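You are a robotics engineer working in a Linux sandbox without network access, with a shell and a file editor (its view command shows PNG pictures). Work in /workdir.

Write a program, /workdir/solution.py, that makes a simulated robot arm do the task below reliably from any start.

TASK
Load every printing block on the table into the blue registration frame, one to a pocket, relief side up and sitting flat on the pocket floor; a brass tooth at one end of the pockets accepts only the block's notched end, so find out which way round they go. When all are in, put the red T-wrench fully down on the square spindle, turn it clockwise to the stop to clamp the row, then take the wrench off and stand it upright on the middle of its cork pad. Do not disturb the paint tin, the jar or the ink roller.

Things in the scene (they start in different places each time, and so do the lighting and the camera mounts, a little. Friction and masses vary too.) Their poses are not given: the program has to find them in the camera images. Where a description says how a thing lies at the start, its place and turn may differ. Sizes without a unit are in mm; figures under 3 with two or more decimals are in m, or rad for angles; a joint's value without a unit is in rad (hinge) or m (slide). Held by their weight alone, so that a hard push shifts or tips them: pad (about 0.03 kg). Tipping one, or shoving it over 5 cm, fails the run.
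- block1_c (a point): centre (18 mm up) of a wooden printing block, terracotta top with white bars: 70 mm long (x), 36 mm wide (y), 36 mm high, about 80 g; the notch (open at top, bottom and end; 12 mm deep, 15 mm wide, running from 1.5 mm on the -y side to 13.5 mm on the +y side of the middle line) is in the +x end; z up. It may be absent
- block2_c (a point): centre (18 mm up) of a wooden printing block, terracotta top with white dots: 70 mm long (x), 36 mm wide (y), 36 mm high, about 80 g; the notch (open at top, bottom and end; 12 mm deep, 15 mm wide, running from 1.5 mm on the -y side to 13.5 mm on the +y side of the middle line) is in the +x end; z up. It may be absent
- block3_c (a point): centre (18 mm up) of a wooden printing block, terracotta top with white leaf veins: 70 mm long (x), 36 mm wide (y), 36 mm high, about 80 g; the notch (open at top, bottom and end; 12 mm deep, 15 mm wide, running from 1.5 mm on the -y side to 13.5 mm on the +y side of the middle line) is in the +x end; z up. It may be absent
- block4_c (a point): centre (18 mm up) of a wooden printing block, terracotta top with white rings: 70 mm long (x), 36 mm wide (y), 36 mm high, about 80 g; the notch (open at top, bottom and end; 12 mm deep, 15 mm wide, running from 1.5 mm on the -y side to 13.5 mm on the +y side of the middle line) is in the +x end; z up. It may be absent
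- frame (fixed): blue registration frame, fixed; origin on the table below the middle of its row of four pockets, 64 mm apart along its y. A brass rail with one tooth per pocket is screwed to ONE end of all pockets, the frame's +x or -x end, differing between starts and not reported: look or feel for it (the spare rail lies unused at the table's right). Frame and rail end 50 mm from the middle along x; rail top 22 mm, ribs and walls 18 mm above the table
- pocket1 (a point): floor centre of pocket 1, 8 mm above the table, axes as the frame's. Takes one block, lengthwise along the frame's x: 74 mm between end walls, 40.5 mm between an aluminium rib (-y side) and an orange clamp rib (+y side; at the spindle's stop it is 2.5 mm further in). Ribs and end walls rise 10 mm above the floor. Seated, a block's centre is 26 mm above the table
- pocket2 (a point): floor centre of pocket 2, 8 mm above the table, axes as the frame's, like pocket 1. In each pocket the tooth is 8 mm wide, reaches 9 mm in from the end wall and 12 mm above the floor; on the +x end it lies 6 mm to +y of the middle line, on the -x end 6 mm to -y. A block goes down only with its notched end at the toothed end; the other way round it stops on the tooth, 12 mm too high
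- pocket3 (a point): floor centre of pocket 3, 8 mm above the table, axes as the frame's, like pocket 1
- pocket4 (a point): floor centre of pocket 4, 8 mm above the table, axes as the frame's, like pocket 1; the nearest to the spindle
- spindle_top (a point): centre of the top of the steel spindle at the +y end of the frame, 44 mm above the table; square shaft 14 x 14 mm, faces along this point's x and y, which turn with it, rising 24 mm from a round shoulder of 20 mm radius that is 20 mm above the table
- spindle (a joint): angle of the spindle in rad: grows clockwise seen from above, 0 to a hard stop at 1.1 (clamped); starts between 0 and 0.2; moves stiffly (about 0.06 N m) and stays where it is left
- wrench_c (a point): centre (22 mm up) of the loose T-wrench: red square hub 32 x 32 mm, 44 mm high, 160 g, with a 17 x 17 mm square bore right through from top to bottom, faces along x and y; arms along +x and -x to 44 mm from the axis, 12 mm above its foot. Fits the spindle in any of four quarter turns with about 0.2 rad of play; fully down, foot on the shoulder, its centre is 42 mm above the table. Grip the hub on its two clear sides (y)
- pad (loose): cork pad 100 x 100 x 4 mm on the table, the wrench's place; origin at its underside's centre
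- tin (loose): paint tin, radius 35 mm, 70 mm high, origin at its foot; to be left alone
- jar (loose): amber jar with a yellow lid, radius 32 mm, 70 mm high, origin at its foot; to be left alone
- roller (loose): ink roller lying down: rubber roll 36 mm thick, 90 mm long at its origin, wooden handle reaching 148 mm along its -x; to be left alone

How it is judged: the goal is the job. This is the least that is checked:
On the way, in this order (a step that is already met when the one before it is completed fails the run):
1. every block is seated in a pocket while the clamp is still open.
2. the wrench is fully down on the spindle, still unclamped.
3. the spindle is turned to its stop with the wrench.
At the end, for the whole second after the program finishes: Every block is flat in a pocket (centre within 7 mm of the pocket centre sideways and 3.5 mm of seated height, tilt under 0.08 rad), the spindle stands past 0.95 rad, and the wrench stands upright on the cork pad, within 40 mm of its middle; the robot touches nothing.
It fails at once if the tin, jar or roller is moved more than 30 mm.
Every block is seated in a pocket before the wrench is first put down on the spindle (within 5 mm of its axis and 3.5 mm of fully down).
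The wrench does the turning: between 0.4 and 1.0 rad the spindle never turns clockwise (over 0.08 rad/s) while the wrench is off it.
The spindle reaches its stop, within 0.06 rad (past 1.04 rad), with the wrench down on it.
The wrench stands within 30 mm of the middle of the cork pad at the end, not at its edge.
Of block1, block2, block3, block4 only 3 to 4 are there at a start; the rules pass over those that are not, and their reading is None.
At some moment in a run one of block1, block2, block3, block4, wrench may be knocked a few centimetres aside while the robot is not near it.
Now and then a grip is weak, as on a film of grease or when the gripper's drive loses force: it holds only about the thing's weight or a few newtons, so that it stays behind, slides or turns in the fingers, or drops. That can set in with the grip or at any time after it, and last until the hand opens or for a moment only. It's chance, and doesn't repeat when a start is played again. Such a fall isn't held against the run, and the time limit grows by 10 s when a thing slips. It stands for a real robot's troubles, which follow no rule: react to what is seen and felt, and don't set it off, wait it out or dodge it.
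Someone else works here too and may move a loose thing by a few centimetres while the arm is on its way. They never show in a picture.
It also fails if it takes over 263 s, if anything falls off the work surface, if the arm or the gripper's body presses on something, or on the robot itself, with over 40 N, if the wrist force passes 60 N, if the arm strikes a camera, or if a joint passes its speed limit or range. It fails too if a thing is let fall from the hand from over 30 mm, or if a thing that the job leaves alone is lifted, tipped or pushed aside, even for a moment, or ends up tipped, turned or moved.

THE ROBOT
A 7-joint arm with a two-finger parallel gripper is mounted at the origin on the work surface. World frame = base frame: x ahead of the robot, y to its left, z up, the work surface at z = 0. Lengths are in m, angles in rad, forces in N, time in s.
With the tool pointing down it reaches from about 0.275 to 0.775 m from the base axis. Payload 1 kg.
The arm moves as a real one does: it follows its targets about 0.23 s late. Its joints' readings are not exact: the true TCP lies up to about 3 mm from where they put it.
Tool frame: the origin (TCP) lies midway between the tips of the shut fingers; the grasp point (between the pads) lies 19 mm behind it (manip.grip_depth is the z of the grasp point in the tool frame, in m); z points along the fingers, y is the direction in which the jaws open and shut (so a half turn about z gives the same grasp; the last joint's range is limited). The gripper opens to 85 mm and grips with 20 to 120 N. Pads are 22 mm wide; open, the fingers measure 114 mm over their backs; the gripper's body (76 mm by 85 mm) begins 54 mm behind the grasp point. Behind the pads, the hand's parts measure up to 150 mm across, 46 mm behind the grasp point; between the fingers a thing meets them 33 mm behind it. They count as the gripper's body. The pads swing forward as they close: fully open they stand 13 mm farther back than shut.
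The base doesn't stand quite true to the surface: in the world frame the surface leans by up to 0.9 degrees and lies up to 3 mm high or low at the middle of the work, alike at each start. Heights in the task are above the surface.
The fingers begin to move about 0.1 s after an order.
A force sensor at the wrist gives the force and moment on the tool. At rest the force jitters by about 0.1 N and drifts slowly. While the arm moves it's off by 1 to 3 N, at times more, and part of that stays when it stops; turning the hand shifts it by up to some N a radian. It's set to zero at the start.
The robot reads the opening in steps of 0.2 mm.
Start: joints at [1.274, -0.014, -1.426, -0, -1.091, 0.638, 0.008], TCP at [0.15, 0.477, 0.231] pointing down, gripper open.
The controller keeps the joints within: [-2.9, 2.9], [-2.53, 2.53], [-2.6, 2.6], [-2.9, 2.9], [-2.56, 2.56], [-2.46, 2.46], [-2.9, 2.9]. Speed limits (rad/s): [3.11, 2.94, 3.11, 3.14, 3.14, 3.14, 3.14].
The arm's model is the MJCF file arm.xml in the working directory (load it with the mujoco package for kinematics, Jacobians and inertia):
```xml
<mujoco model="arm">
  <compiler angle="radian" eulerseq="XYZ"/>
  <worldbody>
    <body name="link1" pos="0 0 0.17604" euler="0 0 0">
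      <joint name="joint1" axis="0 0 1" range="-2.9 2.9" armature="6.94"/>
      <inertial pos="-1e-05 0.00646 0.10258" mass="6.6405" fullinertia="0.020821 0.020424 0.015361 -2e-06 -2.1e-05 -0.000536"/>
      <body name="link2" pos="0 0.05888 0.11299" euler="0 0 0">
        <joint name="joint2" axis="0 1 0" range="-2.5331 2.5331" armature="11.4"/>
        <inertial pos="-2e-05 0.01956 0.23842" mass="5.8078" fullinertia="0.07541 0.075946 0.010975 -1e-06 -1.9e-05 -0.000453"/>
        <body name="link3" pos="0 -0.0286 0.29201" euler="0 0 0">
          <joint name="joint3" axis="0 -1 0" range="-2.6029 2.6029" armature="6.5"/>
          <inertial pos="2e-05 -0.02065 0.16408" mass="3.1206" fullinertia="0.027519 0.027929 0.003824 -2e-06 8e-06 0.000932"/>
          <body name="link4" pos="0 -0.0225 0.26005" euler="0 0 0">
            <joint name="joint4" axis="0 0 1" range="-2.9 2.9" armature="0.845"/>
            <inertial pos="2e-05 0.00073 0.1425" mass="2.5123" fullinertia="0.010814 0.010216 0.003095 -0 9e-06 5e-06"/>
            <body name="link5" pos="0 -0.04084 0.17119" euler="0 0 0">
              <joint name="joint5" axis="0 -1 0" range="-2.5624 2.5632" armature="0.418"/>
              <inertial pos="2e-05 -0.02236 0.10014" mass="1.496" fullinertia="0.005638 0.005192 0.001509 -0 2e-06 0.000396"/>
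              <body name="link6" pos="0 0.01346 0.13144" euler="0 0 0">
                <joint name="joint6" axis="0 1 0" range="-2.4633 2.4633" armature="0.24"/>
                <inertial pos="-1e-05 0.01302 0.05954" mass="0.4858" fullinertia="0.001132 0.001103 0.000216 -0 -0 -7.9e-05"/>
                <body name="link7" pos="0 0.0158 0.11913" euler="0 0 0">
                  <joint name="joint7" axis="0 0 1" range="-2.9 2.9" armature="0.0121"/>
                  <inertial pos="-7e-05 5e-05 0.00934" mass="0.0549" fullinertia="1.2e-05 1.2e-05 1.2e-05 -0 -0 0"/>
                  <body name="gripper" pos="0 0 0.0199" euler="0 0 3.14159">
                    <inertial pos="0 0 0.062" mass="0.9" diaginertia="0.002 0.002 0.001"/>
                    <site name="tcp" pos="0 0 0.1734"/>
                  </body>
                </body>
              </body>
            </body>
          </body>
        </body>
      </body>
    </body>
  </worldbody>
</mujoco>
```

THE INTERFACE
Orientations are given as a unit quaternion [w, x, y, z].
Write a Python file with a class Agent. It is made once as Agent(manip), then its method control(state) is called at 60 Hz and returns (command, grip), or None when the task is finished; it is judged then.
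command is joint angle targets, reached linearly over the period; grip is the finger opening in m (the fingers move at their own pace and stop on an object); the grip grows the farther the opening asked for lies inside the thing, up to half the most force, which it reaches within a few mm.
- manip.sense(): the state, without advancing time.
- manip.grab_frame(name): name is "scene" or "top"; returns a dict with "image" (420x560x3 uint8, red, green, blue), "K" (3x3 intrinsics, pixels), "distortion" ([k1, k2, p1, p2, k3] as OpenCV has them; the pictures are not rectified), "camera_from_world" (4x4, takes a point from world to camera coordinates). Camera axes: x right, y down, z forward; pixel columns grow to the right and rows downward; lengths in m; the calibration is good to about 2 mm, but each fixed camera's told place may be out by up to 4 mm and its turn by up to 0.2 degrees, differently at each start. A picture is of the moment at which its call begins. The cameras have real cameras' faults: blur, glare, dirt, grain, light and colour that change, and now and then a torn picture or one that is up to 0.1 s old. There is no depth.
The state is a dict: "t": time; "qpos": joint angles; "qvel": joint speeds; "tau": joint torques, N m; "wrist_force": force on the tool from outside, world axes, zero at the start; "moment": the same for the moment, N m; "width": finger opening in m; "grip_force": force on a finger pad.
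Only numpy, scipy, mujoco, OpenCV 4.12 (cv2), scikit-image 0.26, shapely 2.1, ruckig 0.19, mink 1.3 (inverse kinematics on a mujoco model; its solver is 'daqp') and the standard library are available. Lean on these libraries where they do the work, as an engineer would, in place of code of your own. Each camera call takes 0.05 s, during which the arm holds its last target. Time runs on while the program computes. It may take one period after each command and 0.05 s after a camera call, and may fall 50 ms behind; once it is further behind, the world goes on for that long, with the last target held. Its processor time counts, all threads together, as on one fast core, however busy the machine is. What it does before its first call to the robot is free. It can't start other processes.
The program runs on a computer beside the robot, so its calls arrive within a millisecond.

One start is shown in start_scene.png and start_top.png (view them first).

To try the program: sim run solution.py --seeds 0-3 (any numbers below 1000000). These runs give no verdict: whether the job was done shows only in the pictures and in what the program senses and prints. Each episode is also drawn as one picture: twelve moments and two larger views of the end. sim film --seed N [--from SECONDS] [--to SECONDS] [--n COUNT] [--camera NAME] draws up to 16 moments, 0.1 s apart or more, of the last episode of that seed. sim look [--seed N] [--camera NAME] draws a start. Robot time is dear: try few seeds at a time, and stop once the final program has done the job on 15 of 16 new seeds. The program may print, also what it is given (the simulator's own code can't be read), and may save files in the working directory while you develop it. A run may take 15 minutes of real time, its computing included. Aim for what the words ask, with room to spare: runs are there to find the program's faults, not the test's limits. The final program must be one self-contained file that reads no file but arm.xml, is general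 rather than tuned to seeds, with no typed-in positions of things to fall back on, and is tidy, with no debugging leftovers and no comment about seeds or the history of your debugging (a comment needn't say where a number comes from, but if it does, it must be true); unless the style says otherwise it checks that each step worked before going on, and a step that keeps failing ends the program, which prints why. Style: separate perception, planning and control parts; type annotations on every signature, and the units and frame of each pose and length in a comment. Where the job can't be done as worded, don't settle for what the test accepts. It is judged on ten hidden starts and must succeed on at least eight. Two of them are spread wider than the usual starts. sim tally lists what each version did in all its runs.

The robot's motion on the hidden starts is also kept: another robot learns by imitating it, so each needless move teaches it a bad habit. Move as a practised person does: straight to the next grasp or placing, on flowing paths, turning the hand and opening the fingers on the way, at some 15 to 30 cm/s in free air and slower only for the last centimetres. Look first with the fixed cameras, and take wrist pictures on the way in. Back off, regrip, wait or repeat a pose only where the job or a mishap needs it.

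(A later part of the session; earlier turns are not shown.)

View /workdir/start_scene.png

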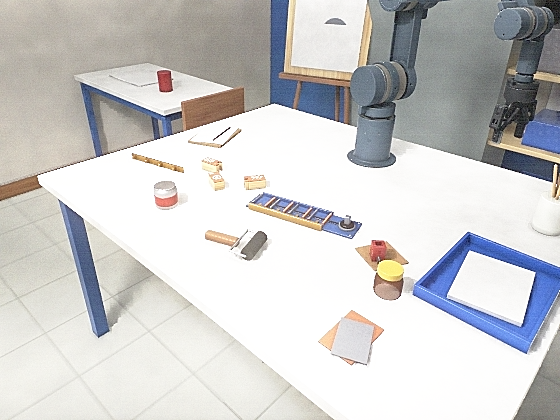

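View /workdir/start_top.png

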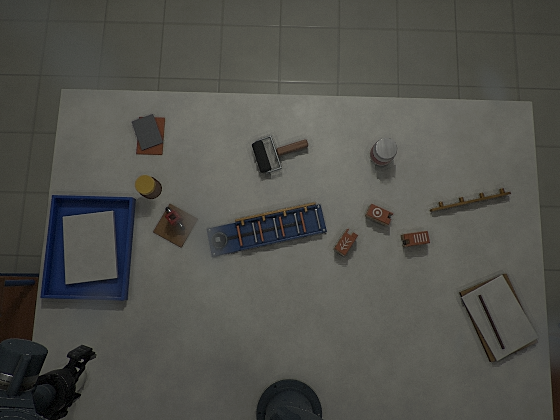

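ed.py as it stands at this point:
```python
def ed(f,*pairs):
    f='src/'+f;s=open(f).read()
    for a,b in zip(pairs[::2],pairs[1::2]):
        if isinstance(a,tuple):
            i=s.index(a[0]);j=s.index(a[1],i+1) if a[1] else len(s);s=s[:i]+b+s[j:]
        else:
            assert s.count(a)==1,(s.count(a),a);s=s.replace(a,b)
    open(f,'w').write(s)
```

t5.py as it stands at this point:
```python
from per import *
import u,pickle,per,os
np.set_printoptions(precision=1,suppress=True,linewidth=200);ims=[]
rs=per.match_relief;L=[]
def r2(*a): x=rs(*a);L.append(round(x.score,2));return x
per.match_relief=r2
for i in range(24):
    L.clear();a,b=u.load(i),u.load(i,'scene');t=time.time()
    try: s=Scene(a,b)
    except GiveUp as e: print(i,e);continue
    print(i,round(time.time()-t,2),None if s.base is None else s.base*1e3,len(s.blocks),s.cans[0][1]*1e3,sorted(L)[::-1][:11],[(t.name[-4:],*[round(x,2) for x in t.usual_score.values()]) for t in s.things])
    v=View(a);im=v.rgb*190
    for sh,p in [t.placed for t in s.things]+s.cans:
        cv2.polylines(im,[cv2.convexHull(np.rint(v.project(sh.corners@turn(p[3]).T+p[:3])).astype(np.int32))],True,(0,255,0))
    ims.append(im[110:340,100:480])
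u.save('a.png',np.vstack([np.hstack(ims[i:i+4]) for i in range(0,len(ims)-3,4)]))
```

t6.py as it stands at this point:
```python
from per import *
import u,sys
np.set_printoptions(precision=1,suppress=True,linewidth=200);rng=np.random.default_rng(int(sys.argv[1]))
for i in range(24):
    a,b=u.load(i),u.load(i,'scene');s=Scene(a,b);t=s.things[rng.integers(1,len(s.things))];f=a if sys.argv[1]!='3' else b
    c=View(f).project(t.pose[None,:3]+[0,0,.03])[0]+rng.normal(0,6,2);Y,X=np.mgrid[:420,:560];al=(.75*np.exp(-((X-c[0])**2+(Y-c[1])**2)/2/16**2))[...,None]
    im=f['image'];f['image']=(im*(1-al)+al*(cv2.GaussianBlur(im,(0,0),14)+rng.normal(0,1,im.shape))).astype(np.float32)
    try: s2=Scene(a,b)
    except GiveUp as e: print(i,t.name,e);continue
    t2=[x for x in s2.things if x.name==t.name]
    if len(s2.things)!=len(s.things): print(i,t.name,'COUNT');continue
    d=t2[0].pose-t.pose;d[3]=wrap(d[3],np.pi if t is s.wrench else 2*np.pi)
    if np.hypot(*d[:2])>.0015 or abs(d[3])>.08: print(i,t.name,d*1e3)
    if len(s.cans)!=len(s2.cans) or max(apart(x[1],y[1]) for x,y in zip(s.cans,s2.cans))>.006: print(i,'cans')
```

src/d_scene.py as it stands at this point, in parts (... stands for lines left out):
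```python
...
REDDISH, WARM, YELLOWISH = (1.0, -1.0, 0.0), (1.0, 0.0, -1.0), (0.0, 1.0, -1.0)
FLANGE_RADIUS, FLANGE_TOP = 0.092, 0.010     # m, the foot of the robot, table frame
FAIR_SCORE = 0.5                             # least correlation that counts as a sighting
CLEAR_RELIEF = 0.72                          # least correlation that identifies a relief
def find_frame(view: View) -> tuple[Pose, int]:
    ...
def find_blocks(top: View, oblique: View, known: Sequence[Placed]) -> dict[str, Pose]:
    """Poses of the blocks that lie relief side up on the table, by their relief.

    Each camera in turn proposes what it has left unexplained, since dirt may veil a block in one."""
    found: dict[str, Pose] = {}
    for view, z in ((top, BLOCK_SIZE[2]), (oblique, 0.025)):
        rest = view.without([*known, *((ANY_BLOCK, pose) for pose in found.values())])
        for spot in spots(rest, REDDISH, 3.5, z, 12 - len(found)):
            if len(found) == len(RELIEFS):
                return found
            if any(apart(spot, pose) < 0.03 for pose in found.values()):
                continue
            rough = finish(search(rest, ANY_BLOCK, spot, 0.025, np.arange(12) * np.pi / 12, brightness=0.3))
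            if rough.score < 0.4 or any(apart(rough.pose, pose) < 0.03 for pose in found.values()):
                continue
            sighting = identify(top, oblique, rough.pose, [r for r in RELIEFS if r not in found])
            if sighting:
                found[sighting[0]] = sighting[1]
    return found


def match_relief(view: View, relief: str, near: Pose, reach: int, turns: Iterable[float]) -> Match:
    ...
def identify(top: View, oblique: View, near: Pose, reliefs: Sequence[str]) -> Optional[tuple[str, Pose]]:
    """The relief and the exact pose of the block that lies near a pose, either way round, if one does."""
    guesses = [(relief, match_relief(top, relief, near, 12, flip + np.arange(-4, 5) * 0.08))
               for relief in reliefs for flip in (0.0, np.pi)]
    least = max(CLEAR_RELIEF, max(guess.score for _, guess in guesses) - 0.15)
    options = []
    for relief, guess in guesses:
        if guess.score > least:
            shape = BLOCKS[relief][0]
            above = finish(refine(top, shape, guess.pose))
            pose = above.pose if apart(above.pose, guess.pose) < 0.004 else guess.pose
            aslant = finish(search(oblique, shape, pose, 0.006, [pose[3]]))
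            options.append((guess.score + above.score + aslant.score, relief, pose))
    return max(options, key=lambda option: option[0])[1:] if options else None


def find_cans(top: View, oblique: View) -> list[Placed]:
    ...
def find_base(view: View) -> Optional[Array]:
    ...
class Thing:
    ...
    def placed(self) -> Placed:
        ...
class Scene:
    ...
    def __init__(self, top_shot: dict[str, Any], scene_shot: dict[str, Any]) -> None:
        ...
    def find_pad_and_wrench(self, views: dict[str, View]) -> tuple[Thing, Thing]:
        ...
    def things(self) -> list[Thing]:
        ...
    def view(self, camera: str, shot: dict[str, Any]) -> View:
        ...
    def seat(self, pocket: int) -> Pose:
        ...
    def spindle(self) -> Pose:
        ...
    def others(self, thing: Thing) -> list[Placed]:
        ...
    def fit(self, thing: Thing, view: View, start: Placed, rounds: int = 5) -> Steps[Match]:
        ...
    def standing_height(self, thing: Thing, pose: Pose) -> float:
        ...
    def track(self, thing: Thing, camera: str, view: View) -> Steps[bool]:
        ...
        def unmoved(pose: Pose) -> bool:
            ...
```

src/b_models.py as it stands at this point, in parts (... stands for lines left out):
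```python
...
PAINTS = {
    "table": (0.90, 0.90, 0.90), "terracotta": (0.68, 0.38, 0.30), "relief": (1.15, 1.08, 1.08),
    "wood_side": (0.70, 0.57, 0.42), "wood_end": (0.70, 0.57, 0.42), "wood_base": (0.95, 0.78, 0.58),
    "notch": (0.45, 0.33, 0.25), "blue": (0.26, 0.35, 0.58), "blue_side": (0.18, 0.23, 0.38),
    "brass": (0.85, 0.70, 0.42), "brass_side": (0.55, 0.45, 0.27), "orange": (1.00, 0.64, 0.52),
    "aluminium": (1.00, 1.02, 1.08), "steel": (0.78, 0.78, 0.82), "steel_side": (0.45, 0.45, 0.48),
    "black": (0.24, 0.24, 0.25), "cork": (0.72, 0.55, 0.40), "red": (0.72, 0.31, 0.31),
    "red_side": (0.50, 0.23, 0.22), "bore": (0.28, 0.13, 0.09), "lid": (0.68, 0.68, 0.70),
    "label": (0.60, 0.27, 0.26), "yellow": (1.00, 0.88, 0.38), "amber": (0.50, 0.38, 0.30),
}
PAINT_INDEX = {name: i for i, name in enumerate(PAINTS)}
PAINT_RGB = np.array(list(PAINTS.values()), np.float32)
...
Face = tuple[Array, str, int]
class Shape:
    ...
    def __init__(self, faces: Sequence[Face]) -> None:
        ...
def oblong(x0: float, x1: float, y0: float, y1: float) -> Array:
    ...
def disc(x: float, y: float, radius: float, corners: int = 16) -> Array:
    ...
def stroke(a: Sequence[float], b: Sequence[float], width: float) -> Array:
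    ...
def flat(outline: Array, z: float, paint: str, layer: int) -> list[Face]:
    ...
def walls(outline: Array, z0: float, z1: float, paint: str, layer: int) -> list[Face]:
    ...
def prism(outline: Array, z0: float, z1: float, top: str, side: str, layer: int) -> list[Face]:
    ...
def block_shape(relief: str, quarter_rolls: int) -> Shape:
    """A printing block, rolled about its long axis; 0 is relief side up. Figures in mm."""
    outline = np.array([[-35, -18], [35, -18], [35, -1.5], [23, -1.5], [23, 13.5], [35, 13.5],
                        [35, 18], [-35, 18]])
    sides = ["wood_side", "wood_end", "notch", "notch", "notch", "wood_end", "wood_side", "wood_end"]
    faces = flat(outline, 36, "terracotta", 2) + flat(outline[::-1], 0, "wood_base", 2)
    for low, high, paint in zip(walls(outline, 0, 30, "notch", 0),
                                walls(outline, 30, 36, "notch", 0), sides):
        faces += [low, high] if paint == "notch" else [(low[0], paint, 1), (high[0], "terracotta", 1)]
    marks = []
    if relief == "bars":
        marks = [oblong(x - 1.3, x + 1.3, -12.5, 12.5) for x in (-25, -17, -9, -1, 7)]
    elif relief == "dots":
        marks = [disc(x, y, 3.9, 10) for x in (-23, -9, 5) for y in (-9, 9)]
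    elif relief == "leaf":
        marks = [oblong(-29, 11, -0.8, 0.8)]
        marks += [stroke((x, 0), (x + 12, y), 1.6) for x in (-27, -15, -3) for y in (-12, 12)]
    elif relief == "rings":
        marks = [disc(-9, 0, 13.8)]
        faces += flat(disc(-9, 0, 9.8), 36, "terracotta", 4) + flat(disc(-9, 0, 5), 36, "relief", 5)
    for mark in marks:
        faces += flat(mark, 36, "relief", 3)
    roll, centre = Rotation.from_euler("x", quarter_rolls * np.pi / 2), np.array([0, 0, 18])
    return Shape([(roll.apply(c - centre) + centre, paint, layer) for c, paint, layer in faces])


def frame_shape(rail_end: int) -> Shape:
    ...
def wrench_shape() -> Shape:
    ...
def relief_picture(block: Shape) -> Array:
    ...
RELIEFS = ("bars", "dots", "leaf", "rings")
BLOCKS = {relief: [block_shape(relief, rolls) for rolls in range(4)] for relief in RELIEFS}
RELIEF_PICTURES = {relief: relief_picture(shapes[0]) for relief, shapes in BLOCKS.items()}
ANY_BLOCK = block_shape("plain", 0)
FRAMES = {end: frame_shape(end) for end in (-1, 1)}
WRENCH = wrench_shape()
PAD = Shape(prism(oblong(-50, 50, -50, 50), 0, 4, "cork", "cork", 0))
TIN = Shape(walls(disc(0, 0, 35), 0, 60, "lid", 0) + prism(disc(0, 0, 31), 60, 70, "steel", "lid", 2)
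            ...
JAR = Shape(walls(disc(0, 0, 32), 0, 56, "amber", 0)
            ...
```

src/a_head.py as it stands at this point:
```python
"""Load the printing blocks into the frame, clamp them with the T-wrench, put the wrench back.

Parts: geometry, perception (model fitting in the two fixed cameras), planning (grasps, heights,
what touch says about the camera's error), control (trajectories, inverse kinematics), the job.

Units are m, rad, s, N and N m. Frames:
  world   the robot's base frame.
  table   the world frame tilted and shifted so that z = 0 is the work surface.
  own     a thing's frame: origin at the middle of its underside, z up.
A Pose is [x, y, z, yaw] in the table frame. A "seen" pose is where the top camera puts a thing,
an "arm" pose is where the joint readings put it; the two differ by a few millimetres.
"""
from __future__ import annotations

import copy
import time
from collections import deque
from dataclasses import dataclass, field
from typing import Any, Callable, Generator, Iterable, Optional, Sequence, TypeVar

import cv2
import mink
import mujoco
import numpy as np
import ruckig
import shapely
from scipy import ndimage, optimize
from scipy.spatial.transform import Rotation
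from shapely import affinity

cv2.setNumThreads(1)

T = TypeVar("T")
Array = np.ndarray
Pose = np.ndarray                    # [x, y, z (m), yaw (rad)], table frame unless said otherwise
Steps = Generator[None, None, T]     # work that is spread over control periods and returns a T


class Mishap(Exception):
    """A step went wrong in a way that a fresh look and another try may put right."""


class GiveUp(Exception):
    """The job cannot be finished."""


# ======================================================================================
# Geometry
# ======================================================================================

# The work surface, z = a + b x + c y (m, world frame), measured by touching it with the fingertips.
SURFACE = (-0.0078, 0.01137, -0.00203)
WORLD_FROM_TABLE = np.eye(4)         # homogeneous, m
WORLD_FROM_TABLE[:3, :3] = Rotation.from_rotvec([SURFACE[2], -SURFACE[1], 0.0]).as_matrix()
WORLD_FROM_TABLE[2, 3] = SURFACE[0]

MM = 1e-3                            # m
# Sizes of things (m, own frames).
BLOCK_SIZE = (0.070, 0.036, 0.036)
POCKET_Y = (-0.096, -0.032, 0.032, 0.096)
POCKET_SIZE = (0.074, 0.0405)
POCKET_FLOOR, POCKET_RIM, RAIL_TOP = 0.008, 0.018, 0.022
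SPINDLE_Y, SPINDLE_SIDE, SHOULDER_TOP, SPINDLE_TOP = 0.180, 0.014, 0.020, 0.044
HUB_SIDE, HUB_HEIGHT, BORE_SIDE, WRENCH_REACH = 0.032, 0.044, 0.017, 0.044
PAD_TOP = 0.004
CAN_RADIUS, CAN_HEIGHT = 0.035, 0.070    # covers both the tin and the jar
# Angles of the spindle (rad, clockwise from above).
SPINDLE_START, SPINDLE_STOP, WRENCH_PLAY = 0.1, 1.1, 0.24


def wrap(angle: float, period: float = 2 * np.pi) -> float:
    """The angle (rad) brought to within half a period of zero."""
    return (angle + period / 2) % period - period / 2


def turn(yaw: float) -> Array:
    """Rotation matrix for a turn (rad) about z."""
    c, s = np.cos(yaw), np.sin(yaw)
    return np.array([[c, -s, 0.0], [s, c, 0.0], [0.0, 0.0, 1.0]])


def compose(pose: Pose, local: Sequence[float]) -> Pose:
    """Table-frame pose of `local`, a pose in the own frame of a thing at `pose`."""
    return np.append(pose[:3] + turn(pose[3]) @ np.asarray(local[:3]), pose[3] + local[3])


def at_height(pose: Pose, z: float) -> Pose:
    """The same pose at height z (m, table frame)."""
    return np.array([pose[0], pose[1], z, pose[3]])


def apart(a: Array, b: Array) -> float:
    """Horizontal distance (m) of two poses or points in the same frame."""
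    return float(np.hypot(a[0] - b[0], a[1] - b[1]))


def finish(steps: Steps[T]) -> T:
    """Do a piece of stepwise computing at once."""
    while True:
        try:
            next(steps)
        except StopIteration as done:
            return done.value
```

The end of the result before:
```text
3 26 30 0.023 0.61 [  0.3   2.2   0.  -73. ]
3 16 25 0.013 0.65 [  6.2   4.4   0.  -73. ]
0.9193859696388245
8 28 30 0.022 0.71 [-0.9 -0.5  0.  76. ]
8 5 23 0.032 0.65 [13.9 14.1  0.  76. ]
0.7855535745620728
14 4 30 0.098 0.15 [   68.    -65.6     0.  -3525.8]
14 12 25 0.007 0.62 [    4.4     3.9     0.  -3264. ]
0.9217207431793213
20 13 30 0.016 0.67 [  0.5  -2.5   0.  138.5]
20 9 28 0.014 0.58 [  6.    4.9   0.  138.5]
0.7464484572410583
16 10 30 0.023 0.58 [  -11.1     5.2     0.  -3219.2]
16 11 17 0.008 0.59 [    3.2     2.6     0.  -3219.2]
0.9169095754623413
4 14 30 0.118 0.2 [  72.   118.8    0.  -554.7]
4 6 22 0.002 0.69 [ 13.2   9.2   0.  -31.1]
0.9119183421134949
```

```bash
cd /workdir; export OMP_NUM_THREADS=1
python - <<'E'
from ed import ed
ed('d_scene.py',('    for view, z in ((top','            sighting = '),'''    for view, tint, z, brightness in ((top, REDDISH, BLOCK_SIZE[2], 0.3), (oblique, WARM, 0.02, 0.6)):
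        rest = view.without([*known, *((ANY_BLOCK, pose) for pose in found.values())])
        for spot in spots(rest, tint, 3.5, z, 24):
            if len(found) == len(RELIEFS):
                return found
            if any(apart(spot, pose) < 0.03 for pose in found.values()):
                continue
            rough = finish(search(rest, ANY_BLOCK, spot, 0.03, np.arange(4) * np.pi / 4, "table", brightness))
            if rough.score < 0.4:
                continue
            yaws = rough.pose[3] + np.arange(-2, 3) * 0.25
            rough = finish(search(rest, ANY_BLOCK, rough.pose, 0.015, yaws, "table", brightness))
            if rough.score < FAIR_SCORE or any(apart(rough.pose, pose) < 0.03 for pose in found.values()):
                continue
''','near, 12, flip','near, 16, flip')
E
cat src/[abcd]_*.py > per.py; python t5.py | cut -c1-25 | paste -s
for k in 0 1 2 3; do python t6.py $k > o$k & done; wait; tail -n 30 o?
cat > src/e_plan.py <<'E'
# ======================================================================================
# Planning
# ======================================================================================

GRIP_HEIGHT = 0.018          # m, own frame: where the fingertips go on a thing
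FINGER_ROOM = 0.018          # m, by which the jaws open wider than the thing
FREE_HEIGHT = 0.088          # m, table frame: clears everything on the table
LOW_HEIGHT = 0.056           # m, table frame: clears all but the tin and the jar
WRIST_RANGE = 2.75           # rad, of the last joint, less a margin


@dataclass
class Grasp:
    """How the hand takes a thing."""
    local: Pose              # the TCP in the thing's own frame
    width: float             # m, of the thing between the pads
    opening: float           # m, of the jaws on the way in and out


@dataclass
class Hold:
    """A thing in the hand."""
    thing: Thing
    grasp: Grasp
    seen: Pose               # seen pose of the planned grip, where the thing was picked up
    hand: Pose               # arm pose of the TCP when the fingers had shut
    doubt: float             # m, standard deviation of `seen`


class Registration:
    """Kalman estimate of arm pose less seen pose (m, table x and y), an affine field over the table."""

    def __init__(self, base: Optional[Array]) -> None:
        """`base` (m, table x and y) is the seen place of the robot's axis."""
        self.mean = np.zeros(6)
        scale, spin = np.array([0, 0, 1, 0, 0, 1]), np.array([0, 0, 0, -1, 1, 0])
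        self.covariance = (np.diag([3.5 * MM] * 2 + [0.0015] * 4) ** 2
                           + 0.0025 ** 2 * (np.outer(scale, scale) + np.outer(spin, spin)))
        if base is not None:
            self.observe(self.rows(base), -base, np.eye(2) * (1.5 * MM) ** 2)

    @staticmethod
    def rows(point: Array) -> Array:
        """The matrix that takes the state to the field's value at a point (m, table frame)."""
        x, y = point[0] - 0.4, point[1]
        return np.array([[1.0, 0.0, x, y, 0.0, 0.0], [0.0, 1.0, 0.0, 0.0, x, y]])

    def observe(self, rows: Array, value: Array, noise: Array) -> None:
        """Take in a linear measurement (m) of covariance `noise`; an unlikely one counts less."""
        surprise = value - rows @ self.mean
        spread = rows @ self.covariance @ rows.T + noise
        spread *= max(1.0, surprise @ np.linalg.solve(spread, surprise) / 9)
        gain = self.covariance @ rows.T @ np.linalg.inv(spread)
        self.mean = self.mean + gain @ surprise
        self.covariance = self.covariance - gain @ rows @ self.covariance

    def to_arm(self, seen: Pose) -> Pose:
        """The arm pose for a seen pose."""
        return seen + [*(self.rows(seen) @ self.mean), 0.0, 0.0]

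    def note_touch(self, hold: Hold, offset: float) -> None:
        """The closing fingers found the thing `offset` (m) along the y of the hand's pose."""
        across = turn(hold.hand[3])[None, :2, 1]
        self.observe(across @ self.rows(hold.seen), across @ (hold.hand - hold.seen)[:2] + offset,
                     np.array([[hold.doubt ** 2 + (0.5 * MM) ** 2]]))

    def placing_model(self, hold: Hold, goal: Pose) -> tuple[Pose, Array, Array]:
        """Constant, rows and noise of the arm pose that brings a held thing to a seen pose.

        The jaws centre the thing across them; along them it keeps the error of the pick."""
        hand = compose(goal, hold.grasp.local)
        along = turn(hand[3])[:2, 0]
        carry = np.outer(along, turn(hold.hand[3])[:2, 0])
        rows = self.rows(hand) - carry @ self.rows(hold.seen)
        hand[:2] -= carry @ (hold.seen - hold.hand)[:2]
        hand[2] += hold.hand[2] - hold.seen[2]
        return hand, rows, hold.doubt ** 2 * np.outer(along, along) + (0.5 * MM) ** 2 * np.eye(2)

    def placing(self, hold: Hold, goal: Pose) -> tuple[Pose, Array]:
        """Arm pose of the TCP that brings a held thing to a seen pose, and its covariance (m^2)."""
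        hand, rows, noise = self.placing_model(hold, goal)
        return hand + [*(rows @ self.mean), 0.0, 0.0], rows @ self.covariance @ rows.T + noise

    def note_placing(self, hold: Hold, released: Pose, seen: Pose) -> None:
        """A thing let go with the TCP at the arm pose `released` was then seen at `seen`."""
        hand, rows, noise = self.placing_model(hold, seen)
        self.observe(rows, (released - hand)[:2], noise)


class Socket:
    """Where a thing's underside lands on its socket, for each sideways miss (m, own frame)."""
    STEP, CELLS = 0.4 * MM, 24
    DIRECTIONS = disc(0, 0, 1, 16)

    def __init__(self, sole: Array, relief: Callable[[Array, Array], Array], rim: float,
                 floor: float) -> None:
        """`sole` samples the underside (m, own frame); `relief` gives the height (m, table frame)
        below x and y; `rim` and `floor` are the heights of the lowest edge and of the seat."""
        axis = np.arange(-self.CELLS, self.CELLS + 1) * self.STEP
        self.misses = np.stack(np.meshgrid(axis, axis, indexing="ij"), axis=-1)
        below = relief(self.misses[..., :1] + sole[:, 0], self.misses[..., 1:] + sole[:, 1])
        self.height = below.max(axis=-1)
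        bearing = below >= self.height[..., None]
        self.extent = np.stack([np.where(bearing, sole @ d, -1.0).max(axis=-1) for d in self.DIRECTIONS], -1)
        self.top, self.rim, self.floor = float(self.height.max()), rim, floor


def outline_points(outline: Array, spacing: float) -> Array:
    """Points (m) along an outline (mm), at most `spacing` (mm) apart; own frame."""
    return shapely.get_coordinates(shapely.LinearRing(outline).segmentize(spacing)) * MM


def pocket_relief(x: Array, y: Array) -> Array:
    """Height (m, table frame) of a pocket below x and y (m, own frame of a seated block)."""
    rim = (np.abs(x) > POCKET_SIZE[0] / 2) | ((np.abs(y) > POCKET_SIZE[1] / 2) & (np.abs(x) < 0.030))
    tooth = (x > 0.028) & (np.abs(y - 0.006) < 0.004)
    return np.select([x > 0.043, tooth, rim], [RAIL_TOP, 0.020, POCKET_RIM], POCKET_FLOOR)


def spindle_relief(x: Array, y: Array) -> Array:
    """Height (m, table frame) of the spindle, widened for its unknown turn, below x and y (m)."""
    shaft = np.maximum(np.abs(x), np.abs(y)) < 1.06 * SPINDLE_SIDE / 2
    return np.where(shaft, SPINDLE_TOP, SHOULDER_TOP)


POCKET = Socket(outline_points(BLOCK_OUTLINE, 1.5), pocket_relief, POCKET_RIM, POCKET_FLOOR)
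SPINDLE = Socket(np.vstack([outline_points(oblong(-r, r, -r, r), 1.5) for r in (BORE_SIDE / 2 / MM, 11, 14)]),
                 spindle_relief, SPINDLE_TOP, SHOULDER_TOP)


class Feeler:
    """Belief about how far the first try misses a socket, narrowed by each contact."""

    def __init__(self, socket: Socket, covariance: Array) -> None:
        """`covariance` (m^2, the thing's own frame) is that of the miss."""
        self.socket = socket
        distance = np.einsum("...i,ij,...j", socket.misses, np.linalg.inv(covariance), socket.misses)
        self.belief = (1 + distance / 6) ** -2.5

    def note_contact(self, shift: Array, height: float, pressure_centre: Array) -> None:
        """Moved by `shift` from the first try, the thing stopped at `height` (m, table frame) and
        bore on `pressure_centre` (both m, own frame)."""
        socket = self.socket
        outside = np.maximum((socket.DIRECTIONS @ pressure_centre - socket.extent).max(axis=-1), 0.0)
        chance = (np.exp(-0.5 * (outside / (3 * MM)) ** 2) + 0.003) * (
            np.exp(-0.5 * ((socket.height - height) / (0.7 * MM)) ** 2) + 0.02)
        chance[socket.height <= socket.floor] = 0.001 * chance.max()
        self.belief *= ndimage.shift(chance, -shift / socket.STEP, order=1, mode="nearest")
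        self.belief /= self.belief.sum()

    def best_shift(self) -> Array:
        """The shift from the first try (m, own frame) that is most likely to go in."""
        fits = ndimage.gaussian_filter(np.float64(self.socket.height <= self.socket.floor), 2.0)
        chance = cv2.filter2D(self.belief, -1, fits, borderType=cv2.BORDER_CONSTANT)
        return -self.socket.misses[np.unravel_index(chance.argmax(), chance.shape)]


def footprint(outline: Array, pose: Pose) -> shapely.Polygon:
    """Convex hull (m, table frame) of points (m, own frame) of a thing at a pose."""
    return shapely.multipoints(outline[:, :2] @ turn(pose[3])[:2, :2].T + pose[:2]).convex_hull


def hand_clearance(hand: Pose, opening: float, obstacles: Sequence[tuple[shapely.Polygon, float]]) -> float:
    """Least gap (m) of the open hand at a seen pose to footprints of given heights (m, table frame).

    It is negative where they overlap."""
    fingers = footprint(oblong(-0.012, 0.012, -opening / 2 - 0.015, opening / 2 + 0.015), hand)
    knuckles = footprint(oblong(-0.020, 0.020, -opening / 2 - 0.034, opening / 2 + 0.034), hand)
    gaps = [1.0]
    for outline, top in obstacles:
        if top > hand[2] - 0.003:
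            part = knuckles if top > hand[2] + 0.035 else fingers
            gaps.append(part.distance(outline) - part.intersection(outline).area ** 0.5)
    return min(gaps)


def plan_grasp(scene: Scene, thing: Thing) -> tuple[Grasp, float]:
    """The plainest grasp that leaves room around the hand, and the room it lacks (m)."""
    if thing is scene.wrench:
        width = HUB_SIDE
        options = [(0.0, Grasp(np.array([0.0, 0.0, GRIP_HEIGHT, 0.0]), width, width + FINGER_ROOM))]
    else:
        length, width, _ = BLOCK_SIZE
        options = [(0.15 * abs(x) + 0.3 * (FINGER_ROOM - room) + 0.3 * (z - GRIP_HEIGHT),
                    Grasp(np.array([x, 0.0, z, 0.0]), width, width + room))
                   for x in (0.0, -0.008, 0.008, -0.016, 0.016) for room in (FINGER_ROOM, 0.011)
                   for z in (GRIP_HEIGHT, 0.0255)]
        options.append((0.006, Grasp(np.array([0.0, -0.007, 0.020, np.pi / 2]), length, 0.085)))
    obstacles = [(footprint(shape.corners, pose), RAIL_TOP if shape in FRAMES.values()
                  else pose[2] + shape.corners[:, 2].max()) for shape, pose in scene.others(thing)]
    rated = []
    for cost, grasp in options:
        room = hand_clearance(compose(thing.pose, grasp.local), grasp.opening, obstacles)
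        rated.append((cost + max(0.008 - room, 0.0), grasp, max(0.008 - room, 0.0)))
        if rated[0][0] == 0.0:
            break
    return min(rated, key=lambda option: option[0])[1:]


def wrist_angle(hand: Pose) -> float:
    """Roughly the last joint's angle (rad) with the TCP at a pose whose yaw is not wrapped."""
    return float(np.arctan2(hand[1], hand[0]) - hand[3])


@dataclass
class Transfer:
    """A pick and a placing: seen poses of the thing, with yaws that the wrist can turn between."""
    grasp: Grasp
    start: Pose
    goal: Pose
    cost: float


def plan_transfer(scene: Scene, thing: Thing, goal: Pose, symmetry: float, hand: Pose) -> Transfer:
    """The way to bring a thing to a goal, alike every `symmetry` (rad), that turns the hand least."""
    grasp, lack = plan_grasp(scene, thing)
    options = []
    for half_turns in range(-4, 5):
        turned = Grasp(grasp.local + [0.0, 0.0, 0.0, half_turns * np.pi], grasp.width, grasp.opening)
        pick = compose(thing.pose, turned.local)
        for swing in wrap(goal[3] - thing.pose[3], symmetry) + symmetry * np.arange(-1, 2):
            end = np.append(goal[:3], thing.pose[3] + swing)
            wrist = [wrist_angle(pick), wrist_angle(compose(end, turned.local))]
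            if thing is scene.wrench:
                wrist.append(wrist[1] + SPINDLE_STOP + 2 * WRENCH_PLAY)
            if np.abs(wrist).max() < WRIST_RANGE:
                cost = 0.5 * abs(pick[3] - hand[3]) + abs(swing) + 4 * apart(pick, hand) + 1000 * lack
                options.append(Transfer(turned, thing.pose.copy(), end, cost))
    return min(options, key=lambda option: option.cost)


def carry_height(scene: Scene, start: Pose, goal: Pose) -> float:
    """Height (m, table frame) for the underside of a thing carried between two poses."""
    path = shapely.LineString([start[:2], goal[:2]])
    near_can = any(path.distance(shapely.Point(pose[:2])) < CAN_RADIUS + 0.06 for _, pose in scene.cans)
    return FREE_HEIGHT if near_can else LOW_HEIGHT


E
cat > src/f_ctl.py <<'E'
# ======================================================================================
# Control
# ======================================================================================

PERIOD = 1 / 60              # s
TRAVEL_SPEED, LIFT_SPEED, FEEL_SPEED = 0.28, 0.18, 0.013     # m/s
TURN_SPEED = 1.7             # rad/s
TOUCH_FORCE = 4.0            # N
SENSOR_BEHIND_TCP = 0.1734   # m, along the tool
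TOOL_DOWN = np.diag([1.0, -1.0, -1.0])


class Profile:
    """Jerk-limited motion of a few coordinates towards a target that may change at any time."""

    def __init__(self, start: Sequence[float], acceleration: Sequence[float]) -> None:
        count = len(start)
        self.generator = ruckig.Ruckig(count, PERIOD)
        self.input, self.output = ruckig.InputParameter(count), ruckig.OutputParameter(count)
        self.input.synchronization = ruckig.Synchronization.Phase
        self.input.max_velocity = [1.0] * count
        self.input.max_acceleration = list(acceleration)
        self.input.max_jerk = [8 * a for a in acceleration]
        self.remaining = 0.0         # s until the target is reached
        self.reset(start)

    def reset(self, position: Sequence[float]) -> None:
        """Stand at a position at once."""
        self.input.current_position = self.input.target_position = list(position)
        still = [0.0] * len(position)
        self.input.current_velocity = self.input.current_acceleration = self.input.target_velocity = still
        self.remaining = 0.0

    def aim(self, target: Sequence[float], speed: Sequence[float], arrival: float = 0.0) -> None:
        """Make for a target, to arrive there with the velocity `arrival`."""
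        self.input.target_position, self.input.max_velocity = list(target), list(speed)
        self.input.target_velocity = [arrival] * len(target)
        self.remaining = np.inf

    def advance(self) -> None:
        """Go on by one period."""
        if self.remaining > 0:
            self.generator.update(self.input, self.output)
            self.output.pass_to_input(self.input)
            self.remaining = max(self.output.trajectory.duration - self.output.time, 0.0)


class Arm:
    """Moves the TCP in arm poses; height has its own profile so that lifts blend into travel."""

    def __init__(self) -> None:
        self.model = mujoco.MjModel.from_xml_path("arm.xml")
        self.measured, self.commanded = mujoco.MjData(self.model), mink.Configuration(self.model)
        self.reach_task = mink.FrameTask("tcp", "site", position_cost=1.0, orientation_cost=0.5)
        self.posture_task = mink.PostureTask(self.model, cost=1e-3, gain=0.05)
        self.across = Profile([0.0] * 4, [0.8, 0.8, 5.0, 2.5])   # x, y (m), yaw, pitch (rad)
        self.upward = Profile([0.0], [1.0])                      # z (m)
        self.opening = 0.085                                     # m, asked of the fingers
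        self.state: dict[str, Any] = {}
        self.pose: Pose = np.zeros(4)                            # arm pose of the TCP, yaw not wrapped
        self.loads: deque[Array] = deque(maxlen=90)              # force and moment, world axes

    def sense(self, state: dict[str, Any]) -> None:
        """Take in the robot's state."""
        first, self.state = not self.state, state
        self.measured.qpos[:] = state["qpos"]
        mujoco.mj_kinematics(self.model, self.measured)
        tcp = self.measured.site("tcp")
        position = (tcp.xpos - WORLD_FROM_TABLE[:3, 3]) @ WORLD_FROM_TABLE[:3, :3]
        jaws = tcp.xmat.reshape(3, 3)[:, 1] @ WORLD_FROM_TABLE[:3, :3]
        rough_yaw = state["qpos"][0] - state["qpos"][6]
        self.pose = np.append(position, rough_yaw + wrap(np.arctan2(jaws[0], -jaws[1]) - rough_yaw))
        self.loads.append(np.concatenate([state["wrist_force"], state["moment"]]))
        if first:
            self.commanded.update(np.asarray(state["qpos"]))
            self.posture_task.set_target(np.asarray(state["qpos"]))
            self.across.reset([*self.pose[[0, 1, 3]], 0.0])
            self.upward.reset([self.pose[2]])
            self.loads.extend([self.loads[0]] * 89)

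    def command(self) -> tuple[Array, float]:
        """Joint targets (rad) and finger opening (m) for the next period."""
        self.across.advance()
        self.upward.advance()
        target = self.target
        tool = np.eye(4)
        tool[:3, :3] = Rotation.from_euler("ZY", [target[3], self.pitch]).as_matrix() @ TOOL_DOWN
        tool[:3, 3] = target[:3]
        self.reach_task.set_target(mink.SE3.from_matrix(WORLD_FROM_TABLE @ tool))
        for _ in range(2):
            step = mink.solve_ik(self.commanded, [self.reach_task, self.posture_task], 1.0, "daqp", 1e-5)
            self.commanded.integrate_inplace(step, 1.0)
        return self.commanded.q.copy(), self.opening

    @property
    def target(self) -> Pose:
        """The arm pose that the TCP is told to be at now."""
        x, y, yaw, _ = self.across.input.current_position
        return np.array([x, y, self.upward.input.current_position[0], yaw])

    @property
    def pitch(self) -> float:
        """The lean (rad) of the tool about the y of its pose that it is told to have now."""
        return self.across.input.current_position[3]

    def load(self, count: int = 1, ago: int = 0) -> Array:
        """Mean force and moment (world axes) over `count` periods that ended `ago` periods back."""
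        return np.mean([self.loads[-1 - ago - i] for i in range(count)], axis=0)

    def hides(self, eye: Array, point: Array, margin: float) -> bool:
        """Whether the arm comes within `margin` (m) of the line of sight to a point (m, table frame)."""
        joints = [self.measured.body(f"link{i}").xpos for i in range(1, 8)]
        parts = np.vstack([np.linspace(a, b, 6) for a, b in zip(joints, joints[1:])]
                          + [np.linspace(joints[-1], self.measured.site("tcp").xpos, 8)])
        radii = np.r_[np.full(24, 0.08), np.full(17, 0.06), 0.065, 0.04, 0.025]      # m
        sight = (point[:3] - eye) / np.linalg.norm(point[:3] - eye)
        return bool((np.linalg.norm(np.cross(parts - eye, sight), axis=1) < radii + margin).any())

    def head_for(self, pose: Pose, speed: float = TRAVEL_SPEED, turn_speed: float = TURN_SPEED,
                 pitch: float = 0.0) -> None:
        """Start towards the x, y and yaw of an arm pose (m/s, rad/s), and a lean (rad)."""
        way = np.abs(pose[:2] - self.target[:2]) + 1e-9
        speed *= way.max() / np.linalg.norm(way)
        self.across.aim([*pose[[0, 1, 3]], pitch], [speed, speed, turn_speed, 0.8])

    def head_to_height(self, z: float, speed: float = LIFT_SPEED, sinking: float = 0.0) -> None:
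        """Start towards height z (m, table frame), to pass it downwards at `sinking` (m/s)."""
        self.upward.aim([z], [speed], -sinking)

    def halt(self) -> None:
        """Brake the travel to a stop."""
        now = self.across.input
        ahead = np.add(now.current_position, 0.25 * np.array(now.current_velocity))
        self.across.aim(ahead, now.max_velocity)

    def give_way(self, free_load: Array) -> None:
        """Move a little with any sideways force beyond `free_load` (world axes)."""
        force = (self.load(3) - free_load)[:2]
        shift = np.clip((force - np.clip(force, -2.0, 2.0)) * 0.3 * MM, -3 * MM, 3 * MM) * PERIOD
        now = self.across.input
        now.current_position = list(np.add(now.current_position, [*shift, 0.0, 0.0]))
        now.target_position = list(np.add(now.target_position, [*shift, 0.0, 0.0]))

    def pause(self, seconds: float) -> Steps[None]:
        """Let some time pass."""
        until = self.state["t"] + seconds
        while self.state["t"] < until:
            yield

    def arrive(self, lag: float = 0.0) -> Steps[None]:
        """Let both profiles end, then `lag` (s) more for the arm to follow."""
        while self.across.remaining > 0 or self.upward.remaining > 0:
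            yield
        yield from self.pause(lag)

    def rise(self, z: float, clear: float) -> Steps[None]:
        """Make for height z, and return once above `clear` (m, table frame)."""
        self.head_to_height(z)
        while self.target[2] < min(clear, z - 0.002):
            yield

    def lower(self, stages: Sequence[tuple[float, float]], yielding_below: float = -1.0) -> Steps[bool]:
        """Go down through stages of end height (m, table frame) and speed (m/s); True on a touch."""
        stages = [stage for stage in stages[:-1] if stage[0] < self.target[2] - 0.001] + [stages[-1]]
        bottom, overtime, free_load = stages[-1][0], 0.0, self.load(6)
        self.upward.remaining = 0.0
        while overtime < 0.7 and self.pose[2] > bottom + 0.0004:
            if self.upward.remaining <= 0 and stages:
                z, speed = stages.pop(0)
                self.head_to_height(z, speed, min(speed, stages[0][1]) if stages else 0.0)
            elif self.upward.remaining <= 0:
                overtime += PERIOD
            if self.pose[2] < yielding_below:
                self.give_way(free_load)
            else:
                free_load = self.load(12, 14)
            yield
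            extra = self.load() - free_load
            if extra[2] > TOUCH_FORCE + min(0.7 * np.hypot(*extra[:2]), 10.0):
                self.upward.reset([self.pose[2] - 0.0006])
                return True
        return False

    def close(self, width: float) -> Steps[Optional[float]]:
        """Shut the fingers on a thing `width` (m) wide, and feel which of them meets it first.

        Returns how far (m) it stood along the y of the hand's pose, or None if it is not held."""
        trace = []
        while self.opening > width - 0.014:
            self.opening -= 0.06 * PERIOD
            yield
            trace.append((self.state["width"], self.load()[3:] @ turn(self.pose[3])[:, 0]))
        yield from self.pause(0.1)
        held = self.state["width"]
        if abs(held - width) > 0.003:
            return None
        widths, moments = np.array(trace).T
        for i in range(8, len(trace) - 1):
            push = moments[i:i + 2] - np.median(moments[i - 7:i - 1])
            if widths[i] > held + 0.001 and np.abs(push).min() > 0.025 and push[0] * push[1] > 0:
                return float(np.sign(push[0]) * (widths[i] - held) / 2)
        return 0.0

    def open(self, opening: float) -> Steps[None]:
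        """Open the fingers to `opening` (m), and return once they are clear of what they held."""
        enough = min(self.state["width"] + 0.002, opening - 0.002)
        self.opening = opening
        until = self.state["t"] + 1.0
        while self.state["width"] < enough and self.state["t"] < until:
            yield


E
cat > src/g_job.py <<'E'
# ======================================================================================
# The job
# ======================================================================================

THINKING_TIME = 0.007        # s of processor time per period for pictures taken on the way
ATTEMPTS = 5                 # of one step, before the program gives up


class Agent:
    """Runs the job, one control period at a time."""

    def __init__(self, manip: Any) -> None:
        self.manip = manip
        self.arm = Arm()
        self.scene: Scene
        self.registration: Registration
        self.eyes: dict[str, Array] = {}                     # m, table frame, by camera
        self.hold: Optional[Hold] = None
        self.unchecked: list[tuple[Hold, Pose]] = []         # seated blocks not yet seen; arm poses
        self.thoughts: deque[Steps[Any]] = deque()           # perception that runs beside the motion
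        self.steps = self.job()

    def control(self, state: dict[str, Any]) -> Optional[tuple[Array, float]]:
        """Joint targets (rad) and finger opening (m), or None when the job has ended."""
        began = time.process_time()
        self.arm.sense(state)
        try:
            if self.hold and state["width"] < self.hold.grasp.width - 0.005:
                self.steps.throw(Mishap(f"{self.hold.thing.name} slipped out of the fingers"))
            else:
                next(self.steps)
        except StopIteration:
            return None
        except GiveUp as reason:
            print(f"Giving up: {reason}.")
            return None
        while self.thoughts and time.process_time() - began < THINKING_TIME:
            try:
                next(self.thoughts[0])
            except StopIteration:
                self.thoughts.popleft()
        return self.arm.command()

    def job(self) -> Steps[None]:
        """Look, load the blocks, clamp them and put the wrench away."""
        shots = {camera: self.steady_shot(camera) for camera in ("top", "scene")}
        self.eyes = {camera: View(shot).eye for camera, shot in shots.items()}
        self.scene = scene = Scene(shots["top"], shots["scene"])
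        self.registration = Registration(scene.base)
        yield
        while loose := [block for block in scene.blocks if block.pocket is None]:
            pocket = min(set(range(4)) - {block.pocket for block in scene.blocks})
            block = min(loose, key=lambda b: plan_transfer(scene, b, scene.seat(pocket), 2 * np.pi, self.arm.target).cost)
            goal = yield from self.pick(block, scene.seat(pocket), 2 * np.pi)
            yield from self.insert(goal, POCKET)
            block.pose, block.pocket = goal, pocket
            self.unchecked.append((self.hold, self.arm.pose))
            yield from self.release()
        goal = yield from self.pick(scene.wrench, scene.spindle(), np.pi / 2)
        yield from self.insert(goal, SPINDLE)
        scene.wrench.pose = goal
        yield from self.tighten(goal)
        yield from self.put_away()

    def steady_shot(self, camera: str) -> dict[str, Any]:
        """The median of three pictures, which has less grain and no tear."""
        shots = [self.manip.grab_frame(camera) for _ in range(3)]
        return {**shots[0], "image": np.median([shot["image"] for shot in shots], axis=0)}

    def in_sight(self, camera: str, thing: Thing) -> bool:
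        """Whether the arm leaves a camera a clear view of a thing."""
        return not self.arm.hides(self.eyes[camera], thing.pose[:3] + [0.0, 0.0, 0.03], 0.03)

    def glance(self, busy: Thing) -> None:
        """Take a top picture while the arm is still, to bring the other things up to date."""
        things = [t for t in self.scene.things if t is not busy and self.in_sight("top", t)]
        if things:
            self.thoughts.append(self.review(self.manip.grab_frame("top"), things))

    def review(self, shot: dict[str, Any], things: Sequence[Thing]) -> Steps[None]:
        view = self.scene.view("top", shot)
        for entry in [entry for entry in self.unchecked if entry[0].thing in things]:
            hold, released = entry
            match = yield from self.scene.fit(hold.thing, view, hold.thing.placed)
            if match.score > FAIR_SCORE and apart(match.pose, hold.thing.pose) < 0.005:
                self.registration.note_placing(hold, released, match.pose)
                self.unchecked = [other for other in self.unchecked if other is not entry]
        for thing in things:
            if thing.pocket is None:
                yield from self.scene.track(thing, "top", view)

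    def pick(self, thing: Thing, goal: Pose, symmetry: float) -> Steps[Pose]:
        arm, scene = self.arm, self.scene
        sighted: list[bool] = []

        def last_look(shot: dict[str, Any]) -> Steps[None]:
            sighted.append((yield from scene.track(thing, "scene", scene.view("scene", shot))))

        def set_course() -> tuple[Transfer, Pose]:
            transfer = plan_transfer(scene, thing, goal, symmetry, arm.target)
            hand = self.registration.to_arm(compose(thing.pose, transfer.grasp.local))
            arm.head_for(hand)
            arm.opening = transfer.grasp.opening
            return transfer, hand

        if arm.target[2] > FREE_HEIGHT + 0.02:
            seconds = apart(arm.target, thing.pose) / TRAVEL_SPEED + 0.2
            arm.head_to_height(FREE_HEIGHT, min((arm.target[2] - FREE_HEIGHT) / seconds, LIFT_SPEED))
        else:
            yield from arm.rise(FREE_HEIGHT, 0.045)
        transfer, hand = set_course()
        looked = False
        while not sighted or arm.across.remaining > 0.15:
            yield
            if not np.array_equal(thing.pose, transfer.start):
                transfer, hand = set_course()
            if not looked and arm.across.remaining < 0.1:
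                arm.head_to_height(thing.pose[2] + LOW_HEIGHT)
                if arm.across.remaining <= 0:
                    looked = True
                    self.thoughts.append(last_look(self.manip.grab_frame("scene")))
        if not sighted[0]: print('UNSIGHTED')
        arm.head_to_height(hand[2], 0.12)
        yield from arm.arrive()
        self.glance(thing)
        yield from arm.pause(0.2)
        offset = yield from arm.close(transfer.grasp.width)
        if offset is None:
            raise Mishap(f"the fingers missed {thing.name}")
        self.hold = Hold(thing, transfer.grasp, compose(thing.pose, transfer.grasp.local), arm.pose, thing.doubt)
        self.registration.note_touch(self.hold, offset)
        return transfer.goal

    def carry(self, goal: Pose, clear: float = 0.03) -> Steps[Pose]:
        arm, hold = self.arm, self.hold
        hand, _ = self.registration.placing(hold, goal)
        hang = hand[2] - goal[2]
        height = carry_height(self.scene, arm.target, goal)
        yield from arm.rise(height + hang, clear + hang + height - LOW_HEIGHT)
        arm.head_for(hand)
        while self.thoughts:
            yield
        hand, _ = self.registration.placing(hold, goal)
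        arm.head_for(hand)
        while arm.across.remaining > 0.2:
            yield
        return hand

    def insert(self, goal: Pose, socket: Socket) -> Steps[None]:
        arm, hold = self.arm, self.hold
        hand = yield from self.carry(goal)
        hang = hand[2] - goal[2]
        axes = turn(goal[3])[:2, :2]
        feeler = Feeler(socket, axes.T @ self.registration.placing(hold, goal)[1] @ axes)
        stages = [(socket.top + hang + 0.003, LIFT_SPEED), (socket.rim + hang - 0.004, FEEL_SPEED),
                  (hand[2] + 0.002, 0.04), (hand[2] - 0.0008, FEEL_SPEED)]
        for _ in range(8):
            yield from arm.lower(stages, socket.rim + hang - 0.001)
            if arm.pose[2] < hand[2] + 0.002:
                return
            free_load = arm.load(10, 5)
            yield from arm.pause(0.2)
            extra = arm.load(10) - free_load
            depth = SENSOR_BEHIND_TCP + hang
            lever = np.array([-extra[4] - depth * extra[0], extra[3] - depth * extra[1]]) / max(extra[2], 1.0)
            feeler.note_contact((arm.pose - hand)[:2] @ axes, arm.pose[2] - hang, lever @ axes + hold.grasp.local[:2])
            arm.head_to_height(arm.pose[2] + 0.002)
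            yield from arm.arrive()
            arm.head_for(hand + [*(axes @ feeler.best_shift()), 0.0, 0.0])
            yield from arm.arrive(0.1)
        raise Mishap(f"{hold.thing.name} does not go down")

    def release(self) -> Steps[None]:
        hold, self.hold = self.hold, None
        self.arm.opening = hold.grasp.opening
        yield
        self.glance(hold.thing)
        yield from self.arm.open(hold.grasp.opening)

    def tighten(self, goal: Pose) -> Steps[None]:
        arm = self.arm
        stop = compose(goal, self.hold.grasp.local)[3] - (SPINDLE_STOP - SPINDLE_START + WRENCH_PLAY)
        free_load = arm.load(10, 70)
        arm.head_to_height(arm.pose[2] + 0.0005)
        arm.head_for(np.append(arm.target[:3], stop - 0.3), turn_speed=0.9)
        slow = False
        while (arm.load(2) - free_load)[5] < 0.4:
            if not slow and arm.target[3] < stop + 0.2:
                slow = True
                arm.head_for(np.append(arm.target[:3], stop - 0.3), turn_speed=0.2)
            if arm.across.remaining <= 0:
                raise Mishap("the spindle's stop was not felt")
            arm.give_way(free_load)
            yield
        print('STOP', arm.pose[3] - stop)
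        arm.across.reset([*arm.target[:2], arm.pose[3], 0.0])
        arm.head_for(arm.target + [0.0, 0.0, 0.0, WRENCH_PLAY * 0.6])
        yield from arm.arrive()

    def put_away(self) -> Steps[None]:
        arm, hold = self.arm, self.hold
        goal = np.array([*self.scene.pad.pose[:2], PAD_TOP, arm.target[3] - hold.grasp.local[3]])
        arm.head_to_height(0.08, 0.06)
        while arm.target[2] < SPINDLE_TOP + GRIP_HEIGHT: yield
        hand = yield from self.carry(goal, SPINDLE_TOP + 0.002)
        yield from arm.lower([(hand[2] + 0.004, LIFT_SPEED), (hand[2] - 0.005, FEEL_SPEED)])
        yield from self.release()
        arm.head_to_height(FREE_HEIGHT)
        yield from arm.arrive(0.3)
E
python - <<'E'
from ed import ed
ed('b_models.py',('    outline = np.array([[-35','    sides ='),'    outline = BLOCK_OUTLINE\n')
ed('a_head.py','POCKET_Y =','''BLOCK_OUTLINE = np.array([[-35, -18], [35, -18], [35, -1.5], [23, -1.5], [23, 13.5], [35, 13.5],
                          [35, 18], [-35, 18]])      # mm
POCKET_Y =''','from shapely import affinity\n','')
E
cat > dbg.py <<'E'

import pickle,hashlib
np.set_printoptions(precision=1,suppress=True,linewidth=200)
_A=Agent;G={}
def P(*a): print(f"{G['a'].arm.state['t']:.1f}",*a)
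def hook(cls,name,fn,gen=False):
    o=getattr(cls,name)
    if gen:
        def w(s,*a,**k):
            post=fn(s,*a);r=yield from o(s,*a,**k)
            if post: post(r)
            return r
    else:
        def w(s,*a,**k):
            post=fn(s,*a);r=o(s,*a,**k)
            if post: post(r)
            return r
    setattr(cls,name,w)
V=VERB
if V: hook(Registration,'observe',lambda s,r,v,n:P(' obs',v*1e3,'surprise',(v-r@s.mean)*1e3))
hook(Feeler,'note_contact',lambda s,a,h,c:(lambda r:P(' CONTACT at',a*1e3,'h',round(h*1e3,1),'cop',c*1e3,'next',s.best_shift()*1e3)))
def tr(s,t,c,v):
    p=t.pose.copy()
    return lambda r:(not r or (t.pose!=p).any()) and P(' track',t.name,c,r,(t.pose-p)*1e3)
hook(Scene,'track',tr,True)
if V: hook(_A,'pick',lambda s,t,*a:(lambda r:P('picked',t.name,t.pose*1e3,s.hold.grasp.local*1e3,s.arm.state['width'],round(s.arm.state['grip_force']))),True)
if V: hook(_A,'insert',lambda s,g,*a:(lambda r:P('inserted',(s.arm.pose-s.registration.placing(s.hold,g)[0])*1e3,s.arm.load())),True)
if V: hook(Registration,'note_placing',lambda s,h,r,seen:P(' seat miss',(seen-h.thing.pose)*1e3))
class Man:
    def __init__(s,m): s.m=m;s.shots=[]
    def grab_frame(s,n):
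        f=s.m.grab_frame(n);s.shots.append((G['a'].arm.state['t'],n,f));return f
class Agent(_A):
    def __init__(s,m): super().__init__(Man(m));G['a']=s;s.log=[]
    def control(s,st):
        try: r=super().control(st)
        except Exception as e:
            import traceback;P('EXC',traceback.format_exc()[-500:]);r=None
        s.log.append(dict(st,pose=s.arm.pose,target=s.arm.target,op=s.arm.opening,hold=bool(s.hold)))
        if r is None:
            h=hashlib.md5(np.array(s.manip.shots[0][2]['camera_from_world']).tobytes()).hexdigest()[:6]
            pickle.dump((s.log,s.manip.shots),open(f'logs/{h}.pkl','wb'));P('ID',h,'reg',hasattr(s,'registration') and s.registration.mean*1e3)
        return r
E
mkdir -p logs; cat > go.sh <<'E'
cd /workdir; cat src/*.py > solution.py; (cat solution.py; sed "s/VERB/${2:-1}/" dbg.py; [ -n "$3" ] && cat $3) > dev.py; sim run dev.py --seeds $1 > run.log; grep -v 'drawn, pic\|printed:' run.log | sed 's/peaks (forces[^)]*)//'
python - <<'P'
import re,os
for b in re.split(r'\n(?=seed \d+:)',open('run.log').read()):
    m=re.match(r'seed (\d+):.*?ID (\w+)',b,re.S)
    if m: os.rename(f'logs/{m[2]}.pkl',f'logs/s{m[1]}.pkl')
P
E
bash go.sh 1-2
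```

```text
0 1.26 [5.  2.2] 4 [ 760.	1 0.99 [-1.4  6.6] 4 [ 73	2 1.37 [6.  0.4] 3 [ 763.	3 0.92 [ 1.3 -2.2] 4 [ 73	4 1.02 [-1.4  1. ] 4 [ 76	5 1.32 [0.7 2. ] 3 [ 738.	6 0.99 [-0.1 -2.6] 4 [ 69	7 1.01 [-0.2 -2.5] 4 [ 70	8 1.04 [ 1.9 -0.4] 4 [ 72	9 1.28 [6.4 2.5] 3 [ 776.	10 0.98 [2.  0.8] 4 [ 728	11 1.4 [-2.8 -1.4] 3 [ 71	12 1.39 [2.5 4.1] 3 [ 756	13 0.96 [3.4 0.8] 4 [ 784	14 1.09 [-1.6  2.2] 4 [ 7	15 1.39 [0.2 2.2] 3 [ 774	16 1.47 [-0.6 -2.1] 3 [ 7	17 1.26 [-2.8  4. ] 4 [ 7	18 1.13 [2.4 1.6] 4 [ 755	19 1.17 [4.8 3. ] 4 [ 748	20 1.03 None 4 [ 719.6 -2	21 1.64 [3.7 5.1] 3 [ 700	22 1.24 [-0.2 -0.4] 4 [ 7	23 1.4 [ 1.1 -1.2] 4 [ 75
==> o0 <==
0 the block with bars COUNT
14 the block with bars COUNT

==> o1 <==
4 the block with rings COUNT
16 the block with dots only 2 blocks are to be seen
20 the block with bars COUNT

==> o2 <==
0 the block with bars COUNT

==> o3 <==
seed 1: ran (2.63 s, 1.01 s of it while the program computed)
  : {'wrist_N': 0.13, 'joint_speed': 0.02}
    0.0  obs [ 1.4 -6.6] surprise [ 1.4 -6.6]
    1.3 EXC transfer(scene, b, scene.seat(pocket), 2 * np.pi, self.arm.target).cost)
      File "/workdir/dev.py", line 1215, in <lambda>
        block = min(loose, key=lambda b: plan_transfer(scene, b, scene.seat(pocket), 2 * np.pi, self.arm.target).cost)
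                                         ~~~~~~~~~~~~~^^^^^^^^^^^^^^^^^^^^^^^^^^^^^^^^^^^^^^^^^^^^^^^^^^^^^^^^^^
      File "/workdir/dev.py", line 941, in plan_transfer
        return min(options, key=lambda option: option.cost)
    ValueError: min() iterable argument is empty
    
    1.3 ID 5368cb reg [ 1.1 -5.1 -0.3 -1.   1.4 -0.2]
seed 2: ran (3.05 s, 1.43 s of it while the program computed)
  : {'wrist_N': 0.13, 'joint_speed': 0.02}
    0.0  obs [-6.  -0.5] surprise [-6.  -0.5]
    1.8 EXC transfer(scene, b, scene.seat(pocket), 2 * np.pi, self.arm.target).cost)
      File "/workdir/dev.py", line 1215, in <lambda>
        block = min(loose, key=lambda b: plan_transfer(scene, b, scene.seat(pocket), 2 * np.pi, self.arm.target).cost)
                                         ~~~~~~~~~~~~~^^^^^^^^^^^^^^^^^^^^^^^^^^^^^^^^^^^^^^^^^^^^^^^^^^^^^^^^^^
      File "/workdir/dev.py", line 941, in plan_transfer
        return min(options, key=lambda option: option.cost)
    ValueError: min() iterable argument is empty
    
    1.8 ID ee832b reg [-4.7 -0.4  1.3 -0.1  0.1  0.9]
2 run
```

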